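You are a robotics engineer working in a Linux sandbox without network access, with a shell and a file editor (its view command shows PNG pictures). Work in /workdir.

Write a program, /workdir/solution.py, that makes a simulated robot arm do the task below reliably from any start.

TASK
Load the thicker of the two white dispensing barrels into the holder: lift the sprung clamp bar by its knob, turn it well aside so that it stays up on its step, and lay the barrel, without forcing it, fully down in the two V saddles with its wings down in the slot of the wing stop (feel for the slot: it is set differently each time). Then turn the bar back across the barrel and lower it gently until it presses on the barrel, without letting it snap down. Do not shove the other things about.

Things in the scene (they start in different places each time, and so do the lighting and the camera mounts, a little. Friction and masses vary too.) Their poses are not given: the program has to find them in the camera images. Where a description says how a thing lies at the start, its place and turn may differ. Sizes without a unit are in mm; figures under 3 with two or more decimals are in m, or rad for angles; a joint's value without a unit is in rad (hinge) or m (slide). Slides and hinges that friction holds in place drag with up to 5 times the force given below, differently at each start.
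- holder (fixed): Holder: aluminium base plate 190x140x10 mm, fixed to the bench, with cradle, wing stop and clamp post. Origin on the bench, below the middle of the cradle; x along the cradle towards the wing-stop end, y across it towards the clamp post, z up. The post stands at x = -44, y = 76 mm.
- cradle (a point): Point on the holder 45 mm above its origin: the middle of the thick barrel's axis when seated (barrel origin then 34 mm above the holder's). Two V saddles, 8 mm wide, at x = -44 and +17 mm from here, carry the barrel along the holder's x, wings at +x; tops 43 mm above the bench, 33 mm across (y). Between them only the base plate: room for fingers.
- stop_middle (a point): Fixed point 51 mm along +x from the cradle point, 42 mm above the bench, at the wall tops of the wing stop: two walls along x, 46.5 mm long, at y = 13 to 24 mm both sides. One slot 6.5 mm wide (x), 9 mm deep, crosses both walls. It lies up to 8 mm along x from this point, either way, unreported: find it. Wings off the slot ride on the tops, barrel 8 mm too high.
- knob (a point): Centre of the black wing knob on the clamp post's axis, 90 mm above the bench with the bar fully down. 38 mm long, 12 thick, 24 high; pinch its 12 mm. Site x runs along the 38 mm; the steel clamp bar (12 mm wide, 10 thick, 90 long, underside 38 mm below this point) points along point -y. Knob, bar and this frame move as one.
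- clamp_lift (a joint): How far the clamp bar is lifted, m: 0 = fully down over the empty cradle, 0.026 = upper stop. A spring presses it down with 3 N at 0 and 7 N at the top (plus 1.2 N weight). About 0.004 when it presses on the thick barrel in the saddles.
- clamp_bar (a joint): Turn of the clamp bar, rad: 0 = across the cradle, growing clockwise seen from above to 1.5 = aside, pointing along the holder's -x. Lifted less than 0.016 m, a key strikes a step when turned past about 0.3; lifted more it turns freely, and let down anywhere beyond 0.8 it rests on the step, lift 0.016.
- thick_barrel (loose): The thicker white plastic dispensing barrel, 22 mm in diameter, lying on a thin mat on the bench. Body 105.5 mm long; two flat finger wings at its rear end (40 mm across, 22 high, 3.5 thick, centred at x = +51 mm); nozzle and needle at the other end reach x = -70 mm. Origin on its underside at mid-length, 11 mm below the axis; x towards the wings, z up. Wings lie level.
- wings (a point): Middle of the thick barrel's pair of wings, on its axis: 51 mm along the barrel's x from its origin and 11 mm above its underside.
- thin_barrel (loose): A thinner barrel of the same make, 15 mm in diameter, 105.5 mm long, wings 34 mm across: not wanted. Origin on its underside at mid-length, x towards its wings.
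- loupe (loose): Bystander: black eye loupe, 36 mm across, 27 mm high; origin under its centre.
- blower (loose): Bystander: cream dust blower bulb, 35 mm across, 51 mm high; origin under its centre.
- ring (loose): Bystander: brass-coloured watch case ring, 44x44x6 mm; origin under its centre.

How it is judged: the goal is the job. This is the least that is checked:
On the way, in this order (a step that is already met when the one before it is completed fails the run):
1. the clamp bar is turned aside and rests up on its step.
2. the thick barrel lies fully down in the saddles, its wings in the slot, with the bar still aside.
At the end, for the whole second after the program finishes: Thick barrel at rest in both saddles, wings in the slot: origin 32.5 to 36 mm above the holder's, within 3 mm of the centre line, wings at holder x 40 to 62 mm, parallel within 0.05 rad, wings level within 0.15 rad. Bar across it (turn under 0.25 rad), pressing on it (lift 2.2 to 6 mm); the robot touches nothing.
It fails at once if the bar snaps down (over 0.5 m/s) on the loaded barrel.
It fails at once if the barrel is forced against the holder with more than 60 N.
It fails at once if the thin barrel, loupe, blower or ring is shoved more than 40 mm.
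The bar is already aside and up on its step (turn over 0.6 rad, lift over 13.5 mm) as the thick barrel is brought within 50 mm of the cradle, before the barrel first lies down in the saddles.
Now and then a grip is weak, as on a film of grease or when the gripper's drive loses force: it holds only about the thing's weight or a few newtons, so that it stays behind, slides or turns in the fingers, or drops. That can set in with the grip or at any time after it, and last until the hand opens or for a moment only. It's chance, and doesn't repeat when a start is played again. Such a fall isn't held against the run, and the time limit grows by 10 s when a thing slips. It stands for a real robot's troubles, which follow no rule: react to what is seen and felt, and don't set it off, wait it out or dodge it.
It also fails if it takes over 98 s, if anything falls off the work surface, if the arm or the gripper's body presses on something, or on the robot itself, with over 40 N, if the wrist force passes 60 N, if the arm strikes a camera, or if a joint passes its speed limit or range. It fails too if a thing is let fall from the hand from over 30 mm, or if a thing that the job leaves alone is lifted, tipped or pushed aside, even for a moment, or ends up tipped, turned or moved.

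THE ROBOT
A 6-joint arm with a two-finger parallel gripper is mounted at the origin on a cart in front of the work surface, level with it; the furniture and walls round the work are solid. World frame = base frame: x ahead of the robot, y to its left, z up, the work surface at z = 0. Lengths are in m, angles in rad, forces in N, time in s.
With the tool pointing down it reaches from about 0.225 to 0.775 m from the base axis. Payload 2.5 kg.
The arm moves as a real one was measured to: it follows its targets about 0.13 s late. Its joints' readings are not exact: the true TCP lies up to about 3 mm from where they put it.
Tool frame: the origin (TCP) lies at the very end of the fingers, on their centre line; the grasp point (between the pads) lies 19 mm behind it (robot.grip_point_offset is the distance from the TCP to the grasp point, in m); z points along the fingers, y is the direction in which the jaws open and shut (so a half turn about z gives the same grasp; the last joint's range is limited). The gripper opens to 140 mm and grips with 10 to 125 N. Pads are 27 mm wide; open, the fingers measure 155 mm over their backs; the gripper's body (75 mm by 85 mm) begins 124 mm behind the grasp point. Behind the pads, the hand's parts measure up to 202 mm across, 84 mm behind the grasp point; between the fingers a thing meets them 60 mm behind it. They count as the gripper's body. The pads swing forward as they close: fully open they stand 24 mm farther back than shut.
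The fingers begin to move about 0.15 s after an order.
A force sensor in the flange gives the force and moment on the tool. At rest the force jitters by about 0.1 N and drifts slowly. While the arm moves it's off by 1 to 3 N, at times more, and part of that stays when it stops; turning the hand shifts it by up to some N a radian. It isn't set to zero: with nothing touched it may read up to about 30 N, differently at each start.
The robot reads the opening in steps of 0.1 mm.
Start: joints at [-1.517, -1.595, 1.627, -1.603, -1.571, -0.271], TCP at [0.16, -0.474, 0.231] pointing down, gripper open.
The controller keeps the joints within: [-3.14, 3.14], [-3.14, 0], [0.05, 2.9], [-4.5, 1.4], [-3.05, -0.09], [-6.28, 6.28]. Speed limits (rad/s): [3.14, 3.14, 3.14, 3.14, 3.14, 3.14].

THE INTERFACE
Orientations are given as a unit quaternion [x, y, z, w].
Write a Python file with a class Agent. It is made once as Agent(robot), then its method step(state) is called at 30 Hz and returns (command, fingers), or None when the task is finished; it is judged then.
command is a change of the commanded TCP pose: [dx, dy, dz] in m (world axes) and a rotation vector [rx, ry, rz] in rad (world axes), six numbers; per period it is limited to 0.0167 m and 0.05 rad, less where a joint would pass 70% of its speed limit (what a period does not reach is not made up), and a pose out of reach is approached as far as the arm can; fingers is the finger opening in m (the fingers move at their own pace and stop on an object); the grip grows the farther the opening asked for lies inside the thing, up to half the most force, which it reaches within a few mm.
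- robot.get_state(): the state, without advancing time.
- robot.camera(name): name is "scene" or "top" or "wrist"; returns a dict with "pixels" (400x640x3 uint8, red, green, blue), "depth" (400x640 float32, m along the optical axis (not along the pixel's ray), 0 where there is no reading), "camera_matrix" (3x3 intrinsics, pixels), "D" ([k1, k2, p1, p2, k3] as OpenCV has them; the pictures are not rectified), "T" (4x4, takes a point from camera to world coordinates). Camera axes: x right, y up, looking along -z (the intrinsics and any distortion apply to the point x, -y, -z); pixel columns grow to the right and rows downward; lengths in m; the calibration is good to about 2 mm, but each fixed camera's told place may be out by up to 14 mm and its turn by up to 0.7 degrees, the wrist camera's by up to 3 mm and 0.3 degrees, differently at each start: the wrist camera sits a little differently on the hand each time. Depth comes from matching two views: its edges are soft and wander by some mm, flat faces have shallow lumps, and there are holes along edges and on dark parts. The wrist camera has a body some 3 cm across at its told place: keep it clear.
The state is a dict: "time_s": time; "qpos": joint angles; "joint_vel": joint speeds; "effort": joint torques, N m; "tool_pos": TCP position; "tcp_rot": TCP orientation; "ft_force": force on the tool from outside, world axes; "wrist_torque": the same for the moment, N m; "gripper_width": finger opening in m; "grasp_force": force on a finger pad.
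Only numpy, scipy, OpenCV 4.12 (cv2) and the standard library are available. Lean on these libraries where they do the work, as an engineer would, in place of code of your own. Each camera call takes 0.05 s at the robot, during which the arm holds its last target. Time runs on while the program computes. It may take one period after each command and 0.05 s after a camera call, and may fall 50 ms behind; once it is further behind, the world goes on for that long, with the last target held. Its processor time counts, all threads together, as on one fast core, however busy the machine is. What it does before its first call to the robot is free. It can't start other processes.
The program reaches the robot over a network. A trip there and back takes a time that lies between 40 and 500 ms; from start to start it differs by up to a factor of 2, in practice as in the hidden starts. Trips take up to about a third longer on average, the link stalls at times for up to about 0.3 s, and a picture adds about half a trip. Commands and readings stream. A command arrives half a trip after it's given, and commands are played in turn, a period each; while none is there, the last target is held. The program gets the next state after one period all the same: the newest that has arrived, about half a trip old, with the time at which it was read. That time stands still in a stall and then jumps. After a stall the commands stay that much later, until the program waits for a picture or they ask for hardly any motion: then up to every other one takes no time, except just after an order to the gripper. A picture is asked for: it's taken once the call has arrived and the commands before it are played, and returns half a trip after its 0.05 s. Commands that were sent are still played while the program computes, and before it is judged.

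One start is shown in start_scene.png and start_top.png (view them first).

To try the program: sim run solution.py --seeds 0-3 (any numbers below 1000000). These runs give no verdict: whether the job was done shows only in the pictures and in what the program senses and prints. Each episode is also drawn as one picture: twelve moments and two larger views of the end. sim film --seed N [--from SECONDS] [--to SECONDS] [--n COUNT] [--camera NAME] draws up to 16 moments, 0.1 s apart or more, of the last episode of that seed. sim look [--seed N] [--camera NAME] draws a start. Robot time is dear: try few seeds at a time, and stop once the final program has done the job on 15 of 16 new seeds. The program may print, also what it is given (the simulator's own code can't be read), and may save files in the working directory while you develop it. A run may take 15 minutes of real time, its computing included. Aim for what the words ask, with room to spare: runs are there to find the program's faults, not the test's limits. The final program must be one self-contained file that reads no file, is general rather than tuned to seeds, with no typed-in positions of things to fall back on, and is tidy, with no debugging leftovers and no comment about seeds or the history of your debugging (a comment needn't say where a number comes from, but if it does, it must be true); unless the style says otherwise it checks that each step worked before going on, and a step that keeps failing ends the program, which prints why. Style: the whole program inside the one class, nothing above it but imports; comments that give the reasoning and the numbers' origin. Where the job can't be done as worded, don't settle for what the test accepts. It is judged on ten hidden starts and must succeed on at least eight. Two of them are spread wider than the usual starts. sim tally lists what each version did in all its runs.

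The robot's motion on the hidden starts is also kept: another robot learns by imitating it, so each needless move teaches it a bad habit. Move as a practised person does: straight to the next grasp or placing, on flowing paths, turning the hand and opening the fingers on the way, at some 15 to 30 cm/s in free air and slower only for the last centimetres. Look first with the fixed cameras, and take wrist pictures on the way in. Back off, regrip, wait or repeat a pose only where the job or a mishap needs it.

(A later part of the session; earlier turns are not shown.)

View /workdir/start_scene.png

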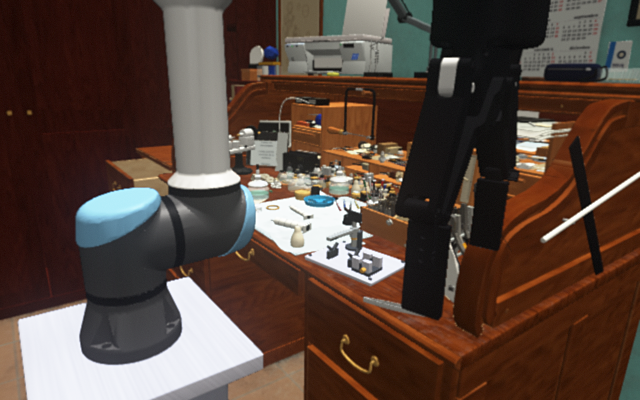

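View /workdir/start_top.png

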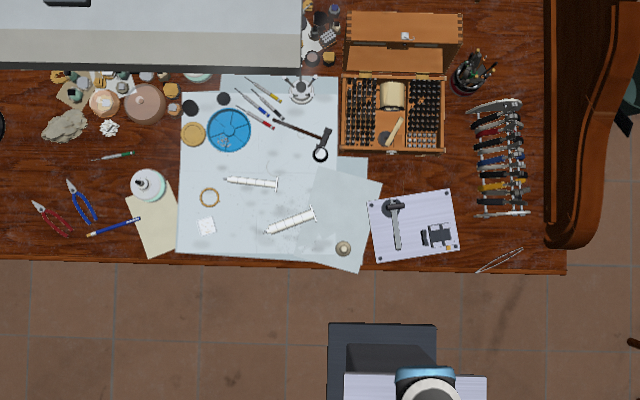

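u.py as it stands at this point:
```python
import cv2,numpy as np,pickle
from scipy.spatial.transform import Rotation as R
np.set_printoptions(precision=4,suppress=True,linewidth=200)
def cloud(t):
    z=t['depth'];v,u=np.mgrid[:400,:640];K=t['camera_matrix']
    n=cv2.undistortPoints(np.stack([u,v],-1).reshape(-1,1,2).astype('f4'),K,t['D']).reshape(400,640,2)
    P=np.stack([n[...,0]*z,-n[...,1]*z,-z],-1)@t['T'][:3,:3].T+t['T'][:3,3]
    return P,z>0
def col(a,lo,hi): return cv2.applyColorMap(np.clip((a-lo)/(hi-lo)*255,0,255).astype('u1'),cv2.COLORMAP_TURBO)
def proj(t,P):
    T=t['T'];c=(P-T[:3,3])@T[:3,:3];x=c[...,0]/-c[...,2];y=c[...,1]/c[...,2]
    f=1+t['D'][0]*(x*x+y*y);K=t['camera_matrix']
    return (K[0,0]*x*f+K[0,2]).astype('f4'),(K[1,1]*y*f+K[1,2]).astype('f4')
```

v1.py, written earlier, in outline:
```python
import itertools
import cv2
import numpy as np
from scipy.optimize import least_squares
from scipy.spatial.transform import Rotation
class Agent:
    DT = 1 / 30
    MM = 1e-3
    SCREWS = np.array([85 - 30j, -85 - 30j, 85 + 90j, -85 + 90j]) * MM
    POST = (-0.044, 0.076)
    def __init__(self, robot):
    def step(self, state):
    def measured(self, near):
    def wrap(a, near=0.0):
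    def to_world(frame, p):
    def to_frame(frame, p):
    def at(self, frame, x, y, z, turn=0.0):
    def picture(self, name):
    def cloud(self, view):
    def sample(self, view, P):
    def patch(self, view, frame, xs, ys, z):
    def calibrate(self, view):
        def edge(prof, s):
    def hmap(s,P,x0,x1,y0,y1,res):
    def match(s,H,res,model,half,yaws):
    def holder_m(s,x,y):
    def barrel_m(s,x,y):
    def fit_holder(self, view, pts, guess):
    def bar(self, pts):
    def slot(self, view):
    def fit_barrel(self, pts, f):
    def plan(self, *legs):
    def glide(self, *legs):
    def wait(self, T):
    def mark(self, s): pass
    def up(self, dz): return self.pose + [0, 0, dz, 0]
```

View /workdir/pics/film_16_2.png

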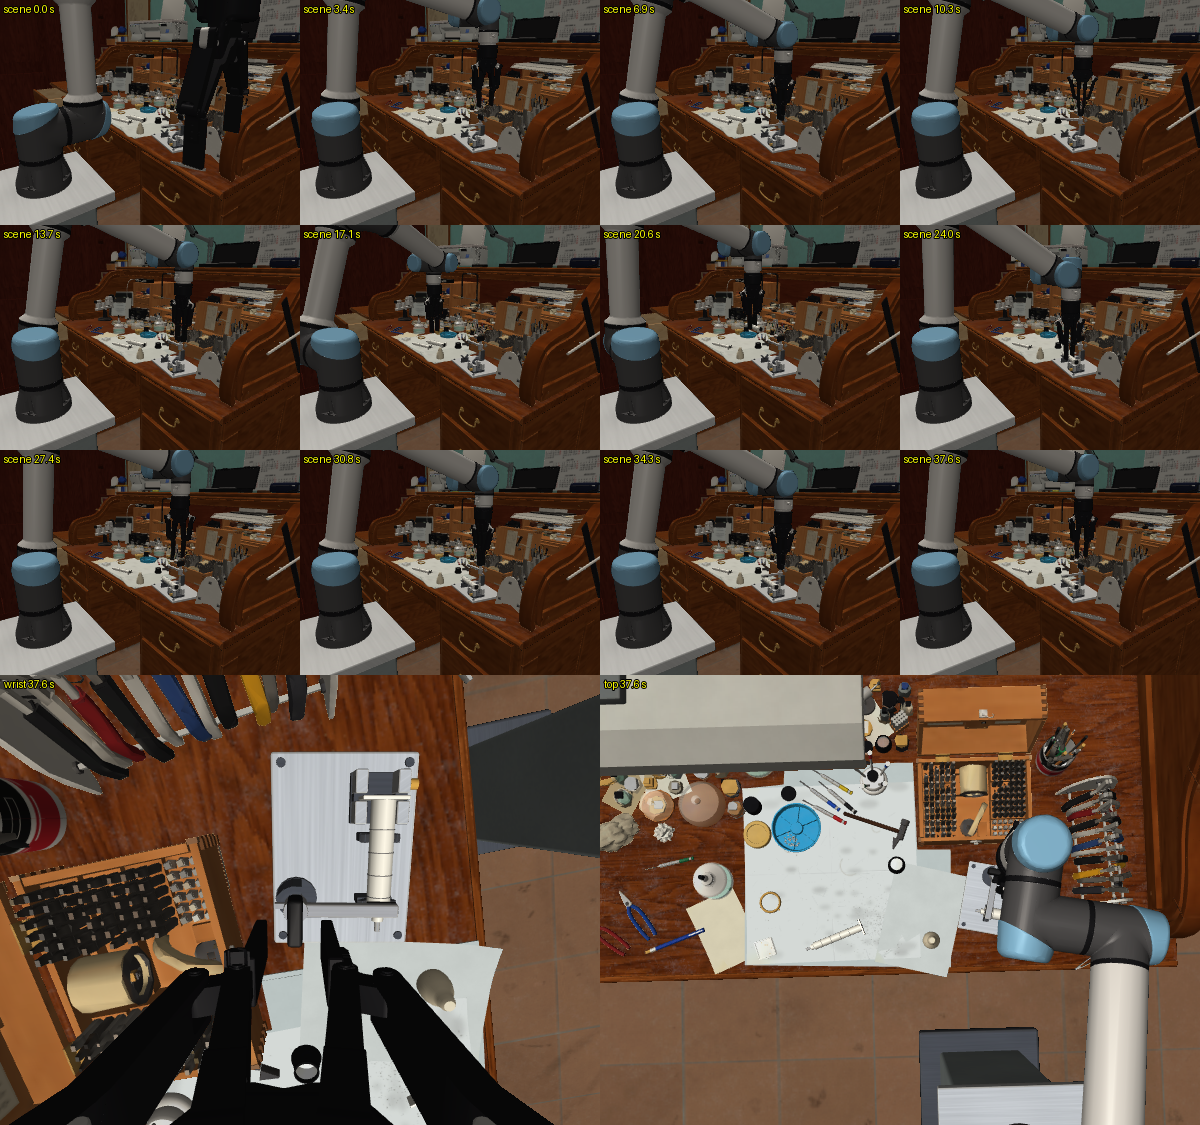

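```bash
cd /workdir; python3 -c "
from u import *
d=pickle.load(open('d/r_24447.pkl','rb'))
rows=[]
for i in (3,4,5,6,7):
  t=d['P'][i]['v'];P,m=cloud(t);h=col(P[...,2],0,.12 if i!=4 else .03);h[~m]=0
  c=(slice(80,290),slice(190,450))
  rows.append(cv2.resize(np.vstack([t['pixels'][:,:,::-1][c],h[c]]),None,fx=2.4,fy=2.4,interpolation=0))
cv2.imwrite('m.png',np.vstack([np.hstack(rows[:3]),np.hstack(rows[3:]+[rows[0]*0])]))
"
```

View /workdir/m.png

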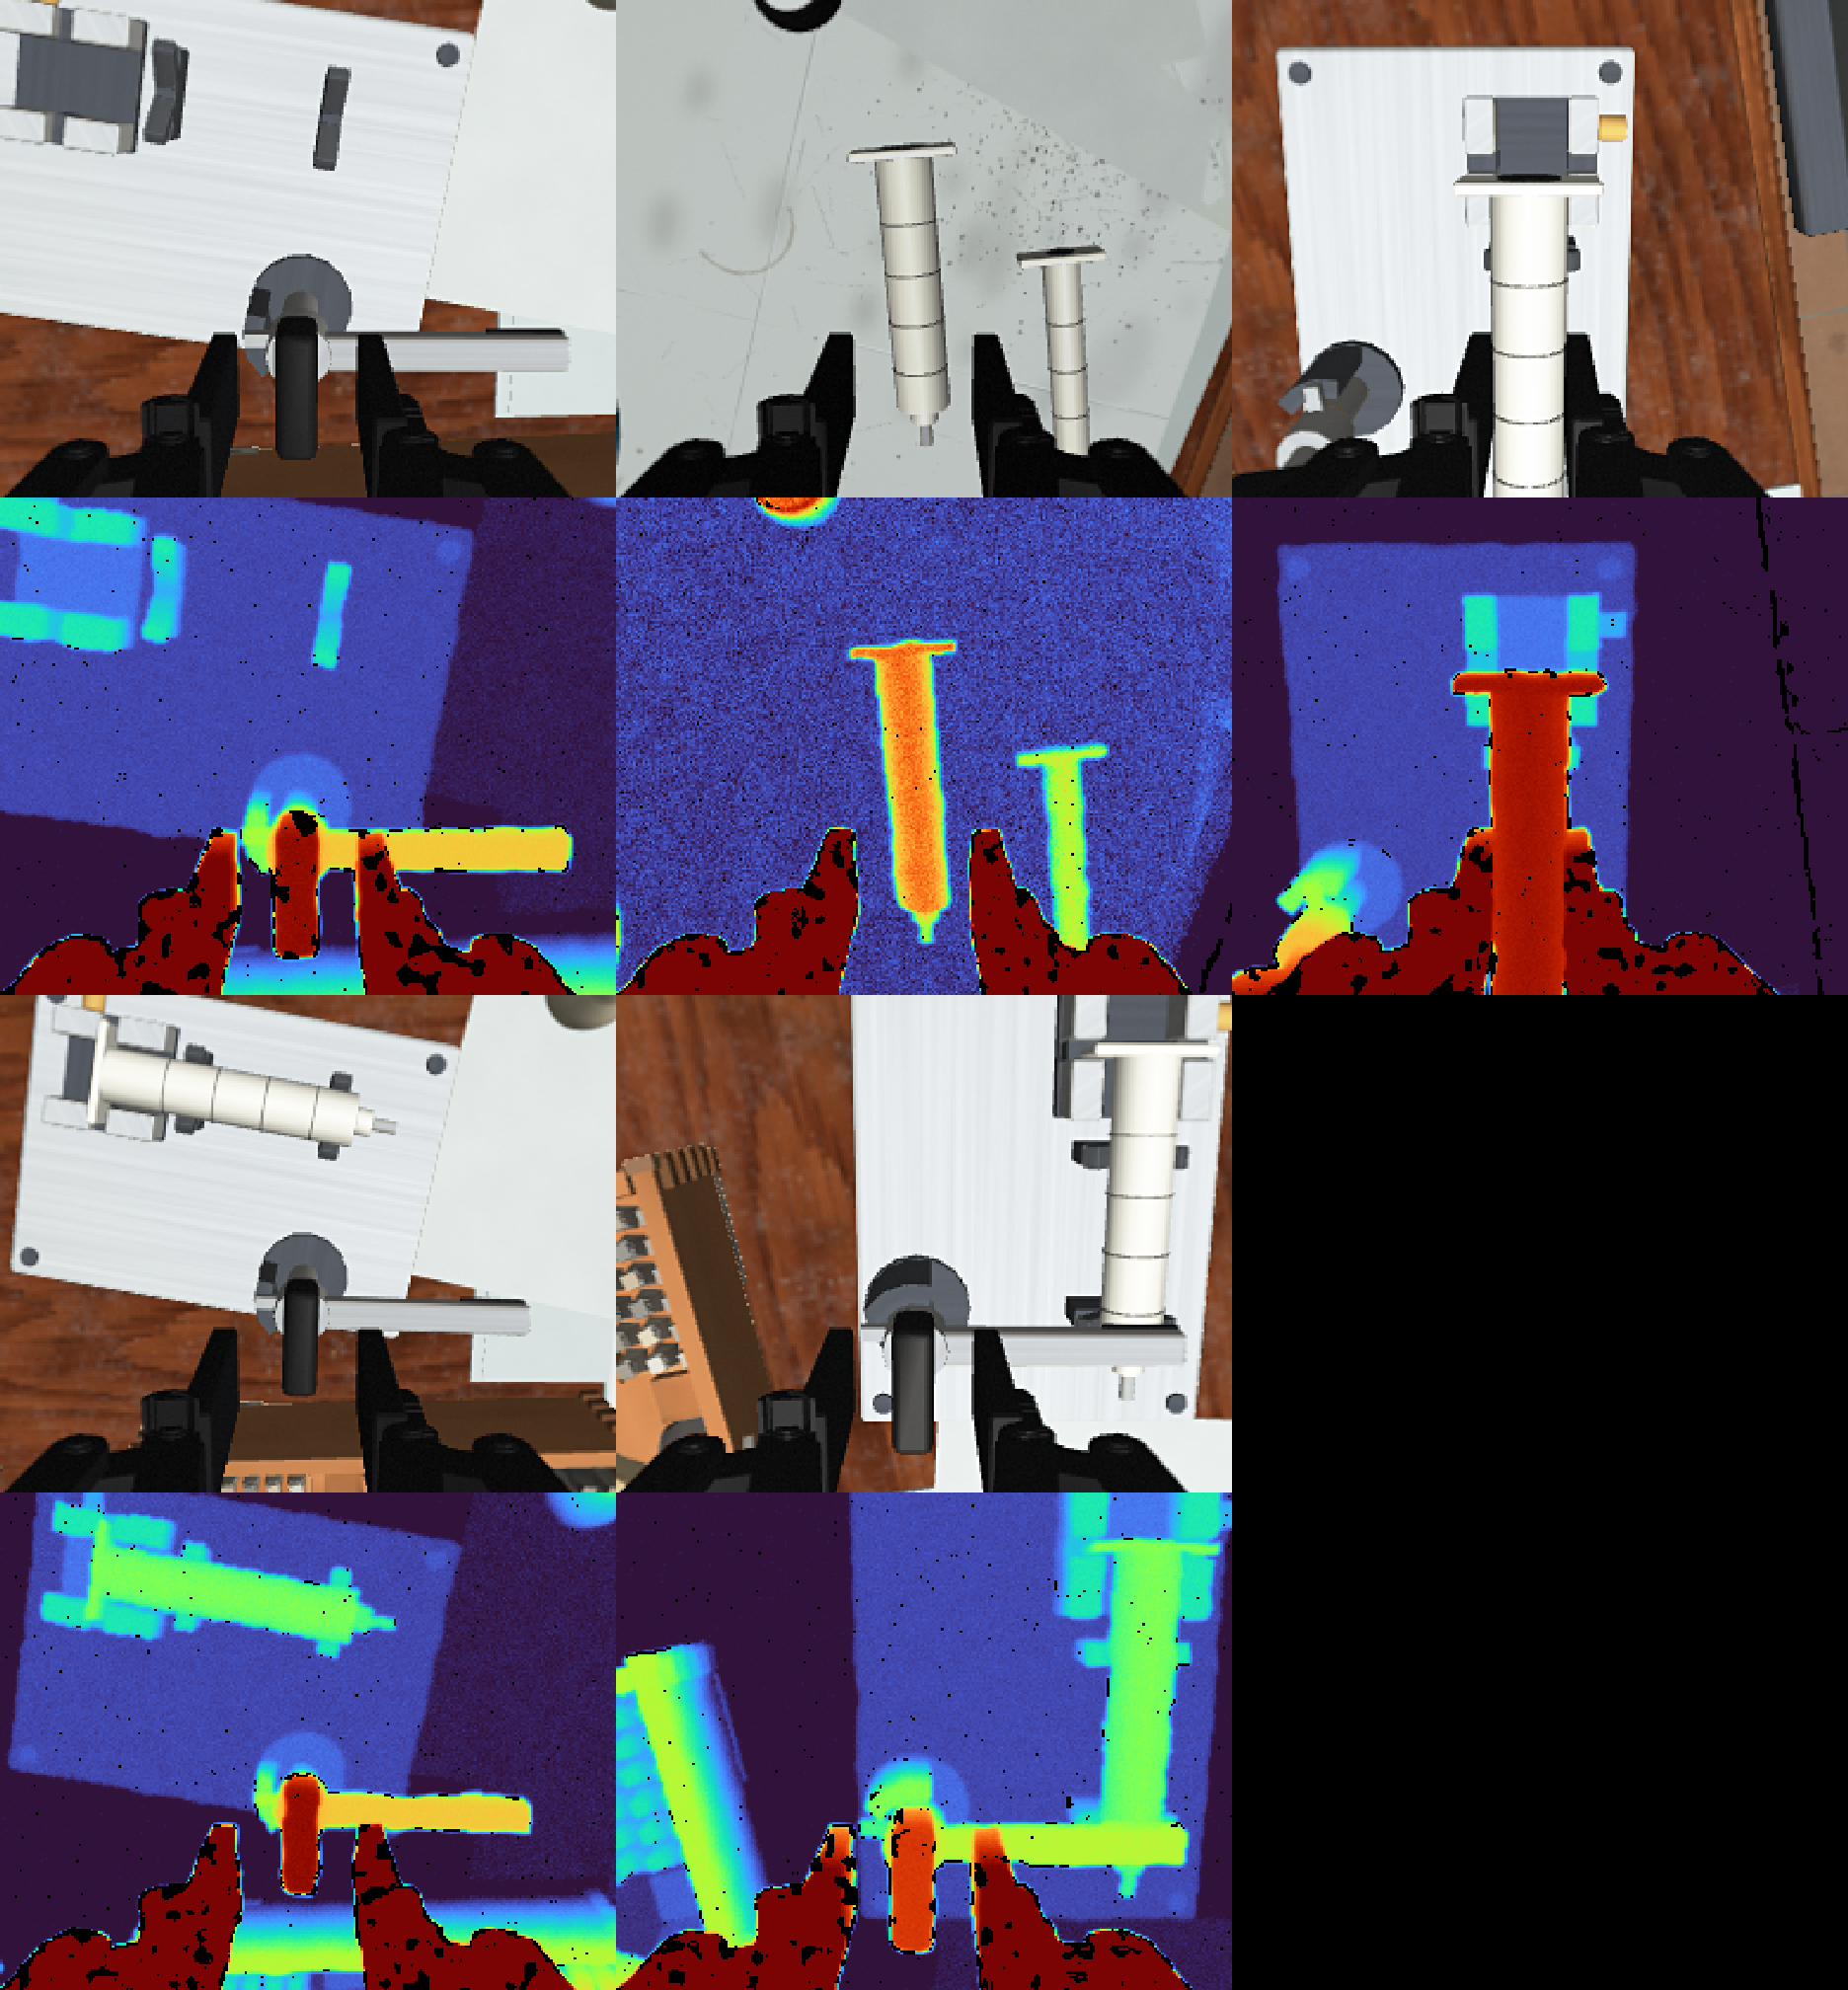

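```bash
cd /workdir; cat > t4.py <<'E'
from u import *
from v1 import Agent
from scipy.signal import find_peaks
A=Agent.__new__(Agent)
d=pickle.load(open('d/r_24447.pkl','rb'));h=d['holder']
L=[(d['P'][4]['v'],np.array([ 0.5326,0.3298,0.012,-1.2293])),(d['P'][5]['v'],np.array([0.4911,0.0081,0.1037,-1.77]))]+[(d['P'][i]['v'],np.array([0.4915,0.0089,0.0435,-1.7723])) for i in (6,7)]
for n in ('24447','281988','75082'):
    e=pickle.load(open('d/ex_%s.pkl'%n,'rb'));v=e['b0'];P=A.cloud(v);x,y,a=e['b']
    H=A.hmap(P[P[:,2]<.06],x-.12,x+.12,y-.12,y+.12,.002)
    eb,xb,yb,ab=A.match(H,.002,A.barrel_m,.08,np.radians(np.arange(-180,180,4)));L.append((v,np.array([x-.12+xb,y-.12+yb,.011,ab])))
ims=[]
for v,f in L:
    f=A.fit_barrel(A.cloud(v),f)
    xs=np.arange(-.06,.065,.0001);X,Y=np.meshgrid(xs,np.arange(-.006,.006,.0005))
    g=A.sample(v,A.to_world(f,np.dstack([X,Y,np.sqrt(.011**2-Y*Y)]))).mean((0,2))
    pk,pr=find_peaks(-g,prominence=12);print('  rings',xs[pk]*1e3,pr['prominences'].round())
    im=A.patch(v,f,np.arange(.04,.062,.0001),np.arange(-.024,.024,.0001),.011)[:,:,::-1].copy();im[:,[92,127]]=(0,255,0);ims.append(im)
cv2.imwrite('m.png',np.hstack(ims))
E
python3 t4.py
```

View /workdir/m.png

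```text
barrel [ 0.5326  0.3298  0.012  -1.2287] pitch 0.002723746459798133 246962 53 0.05099747100855007
  rings [-54.7 -54.5 -36.5 -16.3   3.7  23.5  48.4  52.7] [ 14.  14.  93.  65.  67.  72.  22. 174.]
barrel [ 0.4911  0.0081  0.1037 -1.7701] pitch -0.0016398126897338894 245370 102 0.05097439471867884
  rings [-36.5 -16.5   3.5  23.6  53.4] [88. 95. 90. 73. 93.]
barrel [ 0.4915  0.0089  0.0435 -1.7723] pitch 0.001156783892420586 244268 69 0.051000851629810884
  rings [-53.  -35.5 -15.4   4.7  24.7  54. ] [ 17.  60.  63.  62.  61. 140.]
barrel [ 0.4911  0.009   0.044  -1.769 ] pitch -0.007531511694032509 245205 62 0.05095304113475322
  rings [-39.3 -35.5 -15.2   4.7  24.5  53.8] [230.  67.  84.  81.  41.  24.]
barrel [ 0.5299  0.3327  0.0121 -1.2286] pitch 0.0016460810314201458 246988 59 0.05249741476911926
  rings [-36.5 -16.5   3.8  23.6  53.4] [ 63.  64.  86.  70. 196.]
barrel [0.5091 0.3246 0.0144 1.1551] pitch -0.003614394877245757 246479 53 0.05288609274078645
  rings [-36.4 -16.1   3.9  24.   48.8  52.5] [ 83.  67.  72.  60.  17. 195.]
barrel [ 0.5644  0.327   0.0137 -2.9694] pitch -0.0047438405085668675 247779 53 0.05259115975596515
  rings [-36.2 -16.1   4.   23.9  53.5] [ 73.  69.  55.  72. 118.]
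[ WARN:0@2.031] global loadsave.cpp:1063 imwrite_ Unsupported depth image for selected encoder is fallbacked to CV_8U.
```

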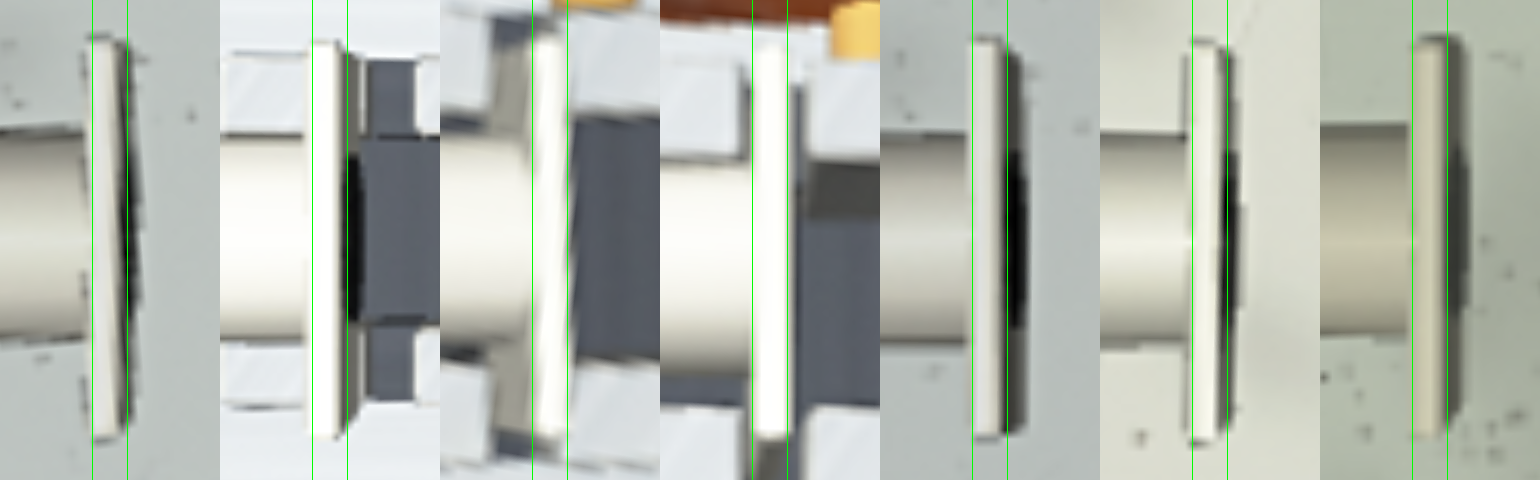

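```bash
cd /workdir; cat > t5.py <<'E'
from u import *
import glob
from v1 import Agent
A=Agent.__new__(Agent)
d=pickle.load(open('d/r_24447.pkl','rb'))
for i in (4,5):
  t=dict(d['P'][i]['v']);z=t['depth'].copy();k=np.ones((3,3),'u1');z[cv2.dilate(z,k)-cv2.erode(z,k)>.008]=0;t['depth']=z
  f=d['P'][i]['pose'].copy();f[2]=t['T'][2,3]-.2237+.001
  q=A.to_frame(f,A.cloud(t))*1e3;q=q[(abs(q[:,0])<60)&(abs(q[:,1])<120)]
  for z0 in range(20,150,8):
    s=q[(q[:,2]>z0)&(q[:,2]<z0+8)]
    if len(s): print(z0,'y',np.percentile(s[:,1],[.3,99.7]).round(1),'x',np.percentile(s[:,0],99.5).round(1))
for f in sorted(glob.glob('d/cap*')):
  v=pickle.load(open(f,'rb'))['top'];H=A.hmap(A.cloud(v),.2,.8,-.25,.65,.003)
  e,x,y,a=A.match(np.minimum(H,.045),.003,A.holder_m,.15,np.radians(np.arange(-180,180,5)));h=np.array([x,y,0,a])
  eb,xb,yb,ab=A.match(H,.003,A.barrel_m,.08,np.radians(np.arange(-180,180,5)))
  e2=A.match(H[int(yb/.003)-32:int(yb/.003)+33,int(xb/.003)-32:int(xb/.003)+33],.003,A.barrel_m,.08,ab+np.pi+np.radians([-5,0,5]))[0]
  print(f,'%.1f'%e,h+[.2,-.25,0,0],'%.2f %.2f'%(eb,e2),A.to_frame(h,np.array([xb,yb,0]))*1e3,np.degrees(ab).round())
E
python3 t5.py
```

```text
20 y [-19.   22.8] x 14.0
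28 y [-23.6  22.6] x 14.0
36 y [-29.8  22.5] x 14.0
44 y [-29.8  21.4] x 13.9
52 y [-27.4  20.6] x 13.9
60 y [-24.   24.7] x 19.3
68 y [-39.6  39.1] x 19.6
76 y [-47.5  48.7] x 13.2
84 y [-49.   48.6] x 12.7
92 y [-49.4  49.8] x 12.7
100 y [-50.6  51. ] x 12.7
108 y [-52.1  52. ] x 12.9
116 y [-52.5  52.4] x 13.0
124 y [-53.8  54.7] x 13.3
132 y [-54.8  55.2] x 17.7
140 y [-56.3  56.8] x 17.9
148 y [-59.4  59.9] x 17.9
20 y [-12.9  92.2] x 14.0
28 y [-15.4  16. ] x 14.0
36 y [-22.3  16. ] x 13.9
44 y [-21.8  15.8] x 14.0
52 y [-16.9  12.6] x 14.0
60 y [-17.   22.2] x 19.3
68 y [-29.6  33.2] x 19.6
76 y [-40.6  40.6] x 13.3
84 y [-42.3  41.5] x 12.6
92 y [-43.7  43.8] x 12.6
100 y [-45.6  45.1] x 12.6
108 y [-46.9  47.7] x 12.7
116 y [-48.6  49.5] x 12.8
124 y [-50.5  50.6] x 13.3
132 y [-52.2  52.8] x 17.6
140 y [-54.8  56. ] x 17.8
148 y [-58.8  59.7] x 17.9
d/cap0.pkl 6.6 [ 0.488   0.002   0.     -1.8326] 2.90 3.61 [-235.9683   11.3124    0.    ] 120.0
d/cap_115719.pkl 7.3 [ 0.473   0.005   0.     -1.7453] 3.05 3.58 [-287.264    22.4583    0.    ] 35.0
d/cap_167120.pkl 6.1 [ 0.488   0.125   0.     -1.7453] 3.00 3.47 [-261.7305  -70.5204    0.    ] -45.0
d/cap_214140.pkl 6.4 [ 0.458   0.08    0.     -1.7453] 2.98 3.77 [-173.6044   51.6384    0.    ] -170.0
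d/cap_21550.pkl 6.6 [ 0.473   0.095   0.     -1.4835] 2.34 3.21 [-245.5503   84.7235    0.    ] 35.0
d/cap_24447.pkl 6.9 [ 0.506   0.008   0.     -1.8326] 2.91 3.62 [-323.0539  -46.1863    0.    ] -70.0
d/cap_281988.pkl 6.8 [ 0.482   0.011   0.     -1.6581] 2.49 3.34 [-307.4502    3.2162    0.    ] 65.0
d/cap_285565.pkl 7.0 [ 0.479   0.002   0.     -1.6581] 2.84 3.40 [-428.1519  -28.4241    0.    ] -110.0
d/cap_298554.pkl 6.5 [ 0.476  -0.001   0.     -1.4835] 3.16 3.76 [-394.3075  139.8985    0.    ] 100.0
d/cap_461111.pkl 6.9 [ 0.479   0.002   0.     -1.8326] 3.43 4.06 [-266.2909   -3.0242    0.    ] 95.0
d/cap_723969.pkl 6.7 [ 0.461   0.014   0.     -1.8326] 3.11 3.78 [-351.8794  -19.7459    0.    ] 110.0
d/cap_75082.pkl 6.6 [ 0.476   0.038   0.     -1.3963] 3.02 3.57 [-290.761   130.4723    0.    ] -170.0
```

```bash
cd /workdir; cat > t6.py <<'E'
from u import *
d=pickle.load(open('d/cap0.pkl','rb'))
t=dict(d['top']);z=t['depth'].copy();k=np.ones((3,3),'u1');z[cv2.dilate(z,k)-cv2.erode(z,k)>.06]=0;t['depth']=z
P,m=cloud(t);P=P[m]
H=np.full((26,22),-1.)
i=np.floor((P[:,1]+.42)/.02).astype(int);j=np.floor((P[:,0]-.3)/.02).astype(int);k=(i>=0)&(i<26)&(j>=0)&(j<22)
np.maximum.at(H,(i[k],j[k]),P[k,2])
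print('     ',' '.join('%3d'%(30+j*2) for j in range(22)))
for i in range(26): print('%5.2f'%(i*.02-.42),' '.join('%3d'%(h*100) if h>-.1 else '  .' for h in H[i]))
E
python3 t6.py
```

```text
       30  32  34  36  38  40  42  44  46  48  50  52  54  56  58  60  62  64  66  68  70  72
-0.42   .   .   .   .   .   .   .   .   .   .   .   .   .   .   .   .   .   .   .   .   .   .
-0.40   .   .   .   .   .   .   .   .   .   .   .   .   .   .   .   .   .   .   .   .   .   .
-0.38   .   .   .   .   .   .   .   .   .   .   .   .   .   .   .   .   .   .   .   .   .   .
-0.36   .   .   .   .   .   .   .   .   .   .   .   .   .   .   .   .   .   .   .   .   .   .
-0.34   .   .   .   .   0   0   0   .   .   .  20  20  21  21  21  21  21  22  31  29  27  30
-0.32   .   .   .   .   0   0   5  15  17  19  20  21  21  21  22  22  22  23  25  27  29  31
-0.30   .   .   .   .   0   0   1  15  18  19  20  21  21  21  22  22  22  23  25  27  29  31
-0.28   .   .   .   .   0   0   1  14  17  19  20  20  20   5  18  21  19  19   5   1   0   2
-0.26   .   .   .   .   0   0   0   0   0   0   2   1   0   3   2   1   2   1   0   0   0   0
-0.24   .   .   .   .   0   0   1   1   0   0   7   3   2   7   6   4   5   5   3   3   3   1
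-0.22   .   .   .   .   0   0   1   0   0   0   9   3   7  11  10   4   8   8   8   5   7   .
-0.20   .   .   .   .   0   0   1   0   0   0  11  15  14  14  15  14  14  14  12  10   2   2
-0.18   .   .   .   .   0   1   0   0   0   0  12  15  14  14  16  15  14  16  15  16  15  15
-0.16   .   .   .   .   0   0   0   0   0   1   6   9   9   9  10   9  10   9  10  14  14  14
-0.14   .   .   .   .   0   0   0   0   0   0   6   7   7   7   7   7   8   6   7   7   8   9
-0.12   .   .   .   .   0   0   0   0   0   0   1   1   1   0   0   0   0   5   6   6   6   5
-0.10   .   .   .   .   0   0   0   1   1   2   2   1   2   1   0   0   0   0   0   0   0   0
-0.08   .   .   .   .   0   0   2   4   2   4   2   1   1   1   0   0   0   0   0   0   0   0
-0.06   .   .   .   .   0   1   2   4   3   4   3   2   1   1   0   0   0   1   5   5   5   5
-0.04   .   .   .   .   0   0   1   4   4   4   3   1   1   1   0   1   1   6   6   6   6   6
-0.02   .   .   .   .   0   0   1   1   3   4   2   1   1   2   1   0   0   6   5   6   6   7
 0.00   .   .   .   .   0   0   1   1   2   1   1   1   2   9   2   0   0   6   4   6   6   7
 0.02   .   .   .   .   0   1   1   1   1   1   4   5   6  10   6   0   0   6   4   4   7   7
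 0.04   .   .   .   .   0   1   1   1   1   6   6   6   5   9   1   0   0   6   2   6   6   4
 0.06   .   .   .   .   0   1   1   0   1   6   5   2   1   1   1   1   0   6   6   6   5   1
 0.08   .   .   .   .   0   1   0   0   1   1   1   1   1   1   0   0   0   6   5   2   1   1
```

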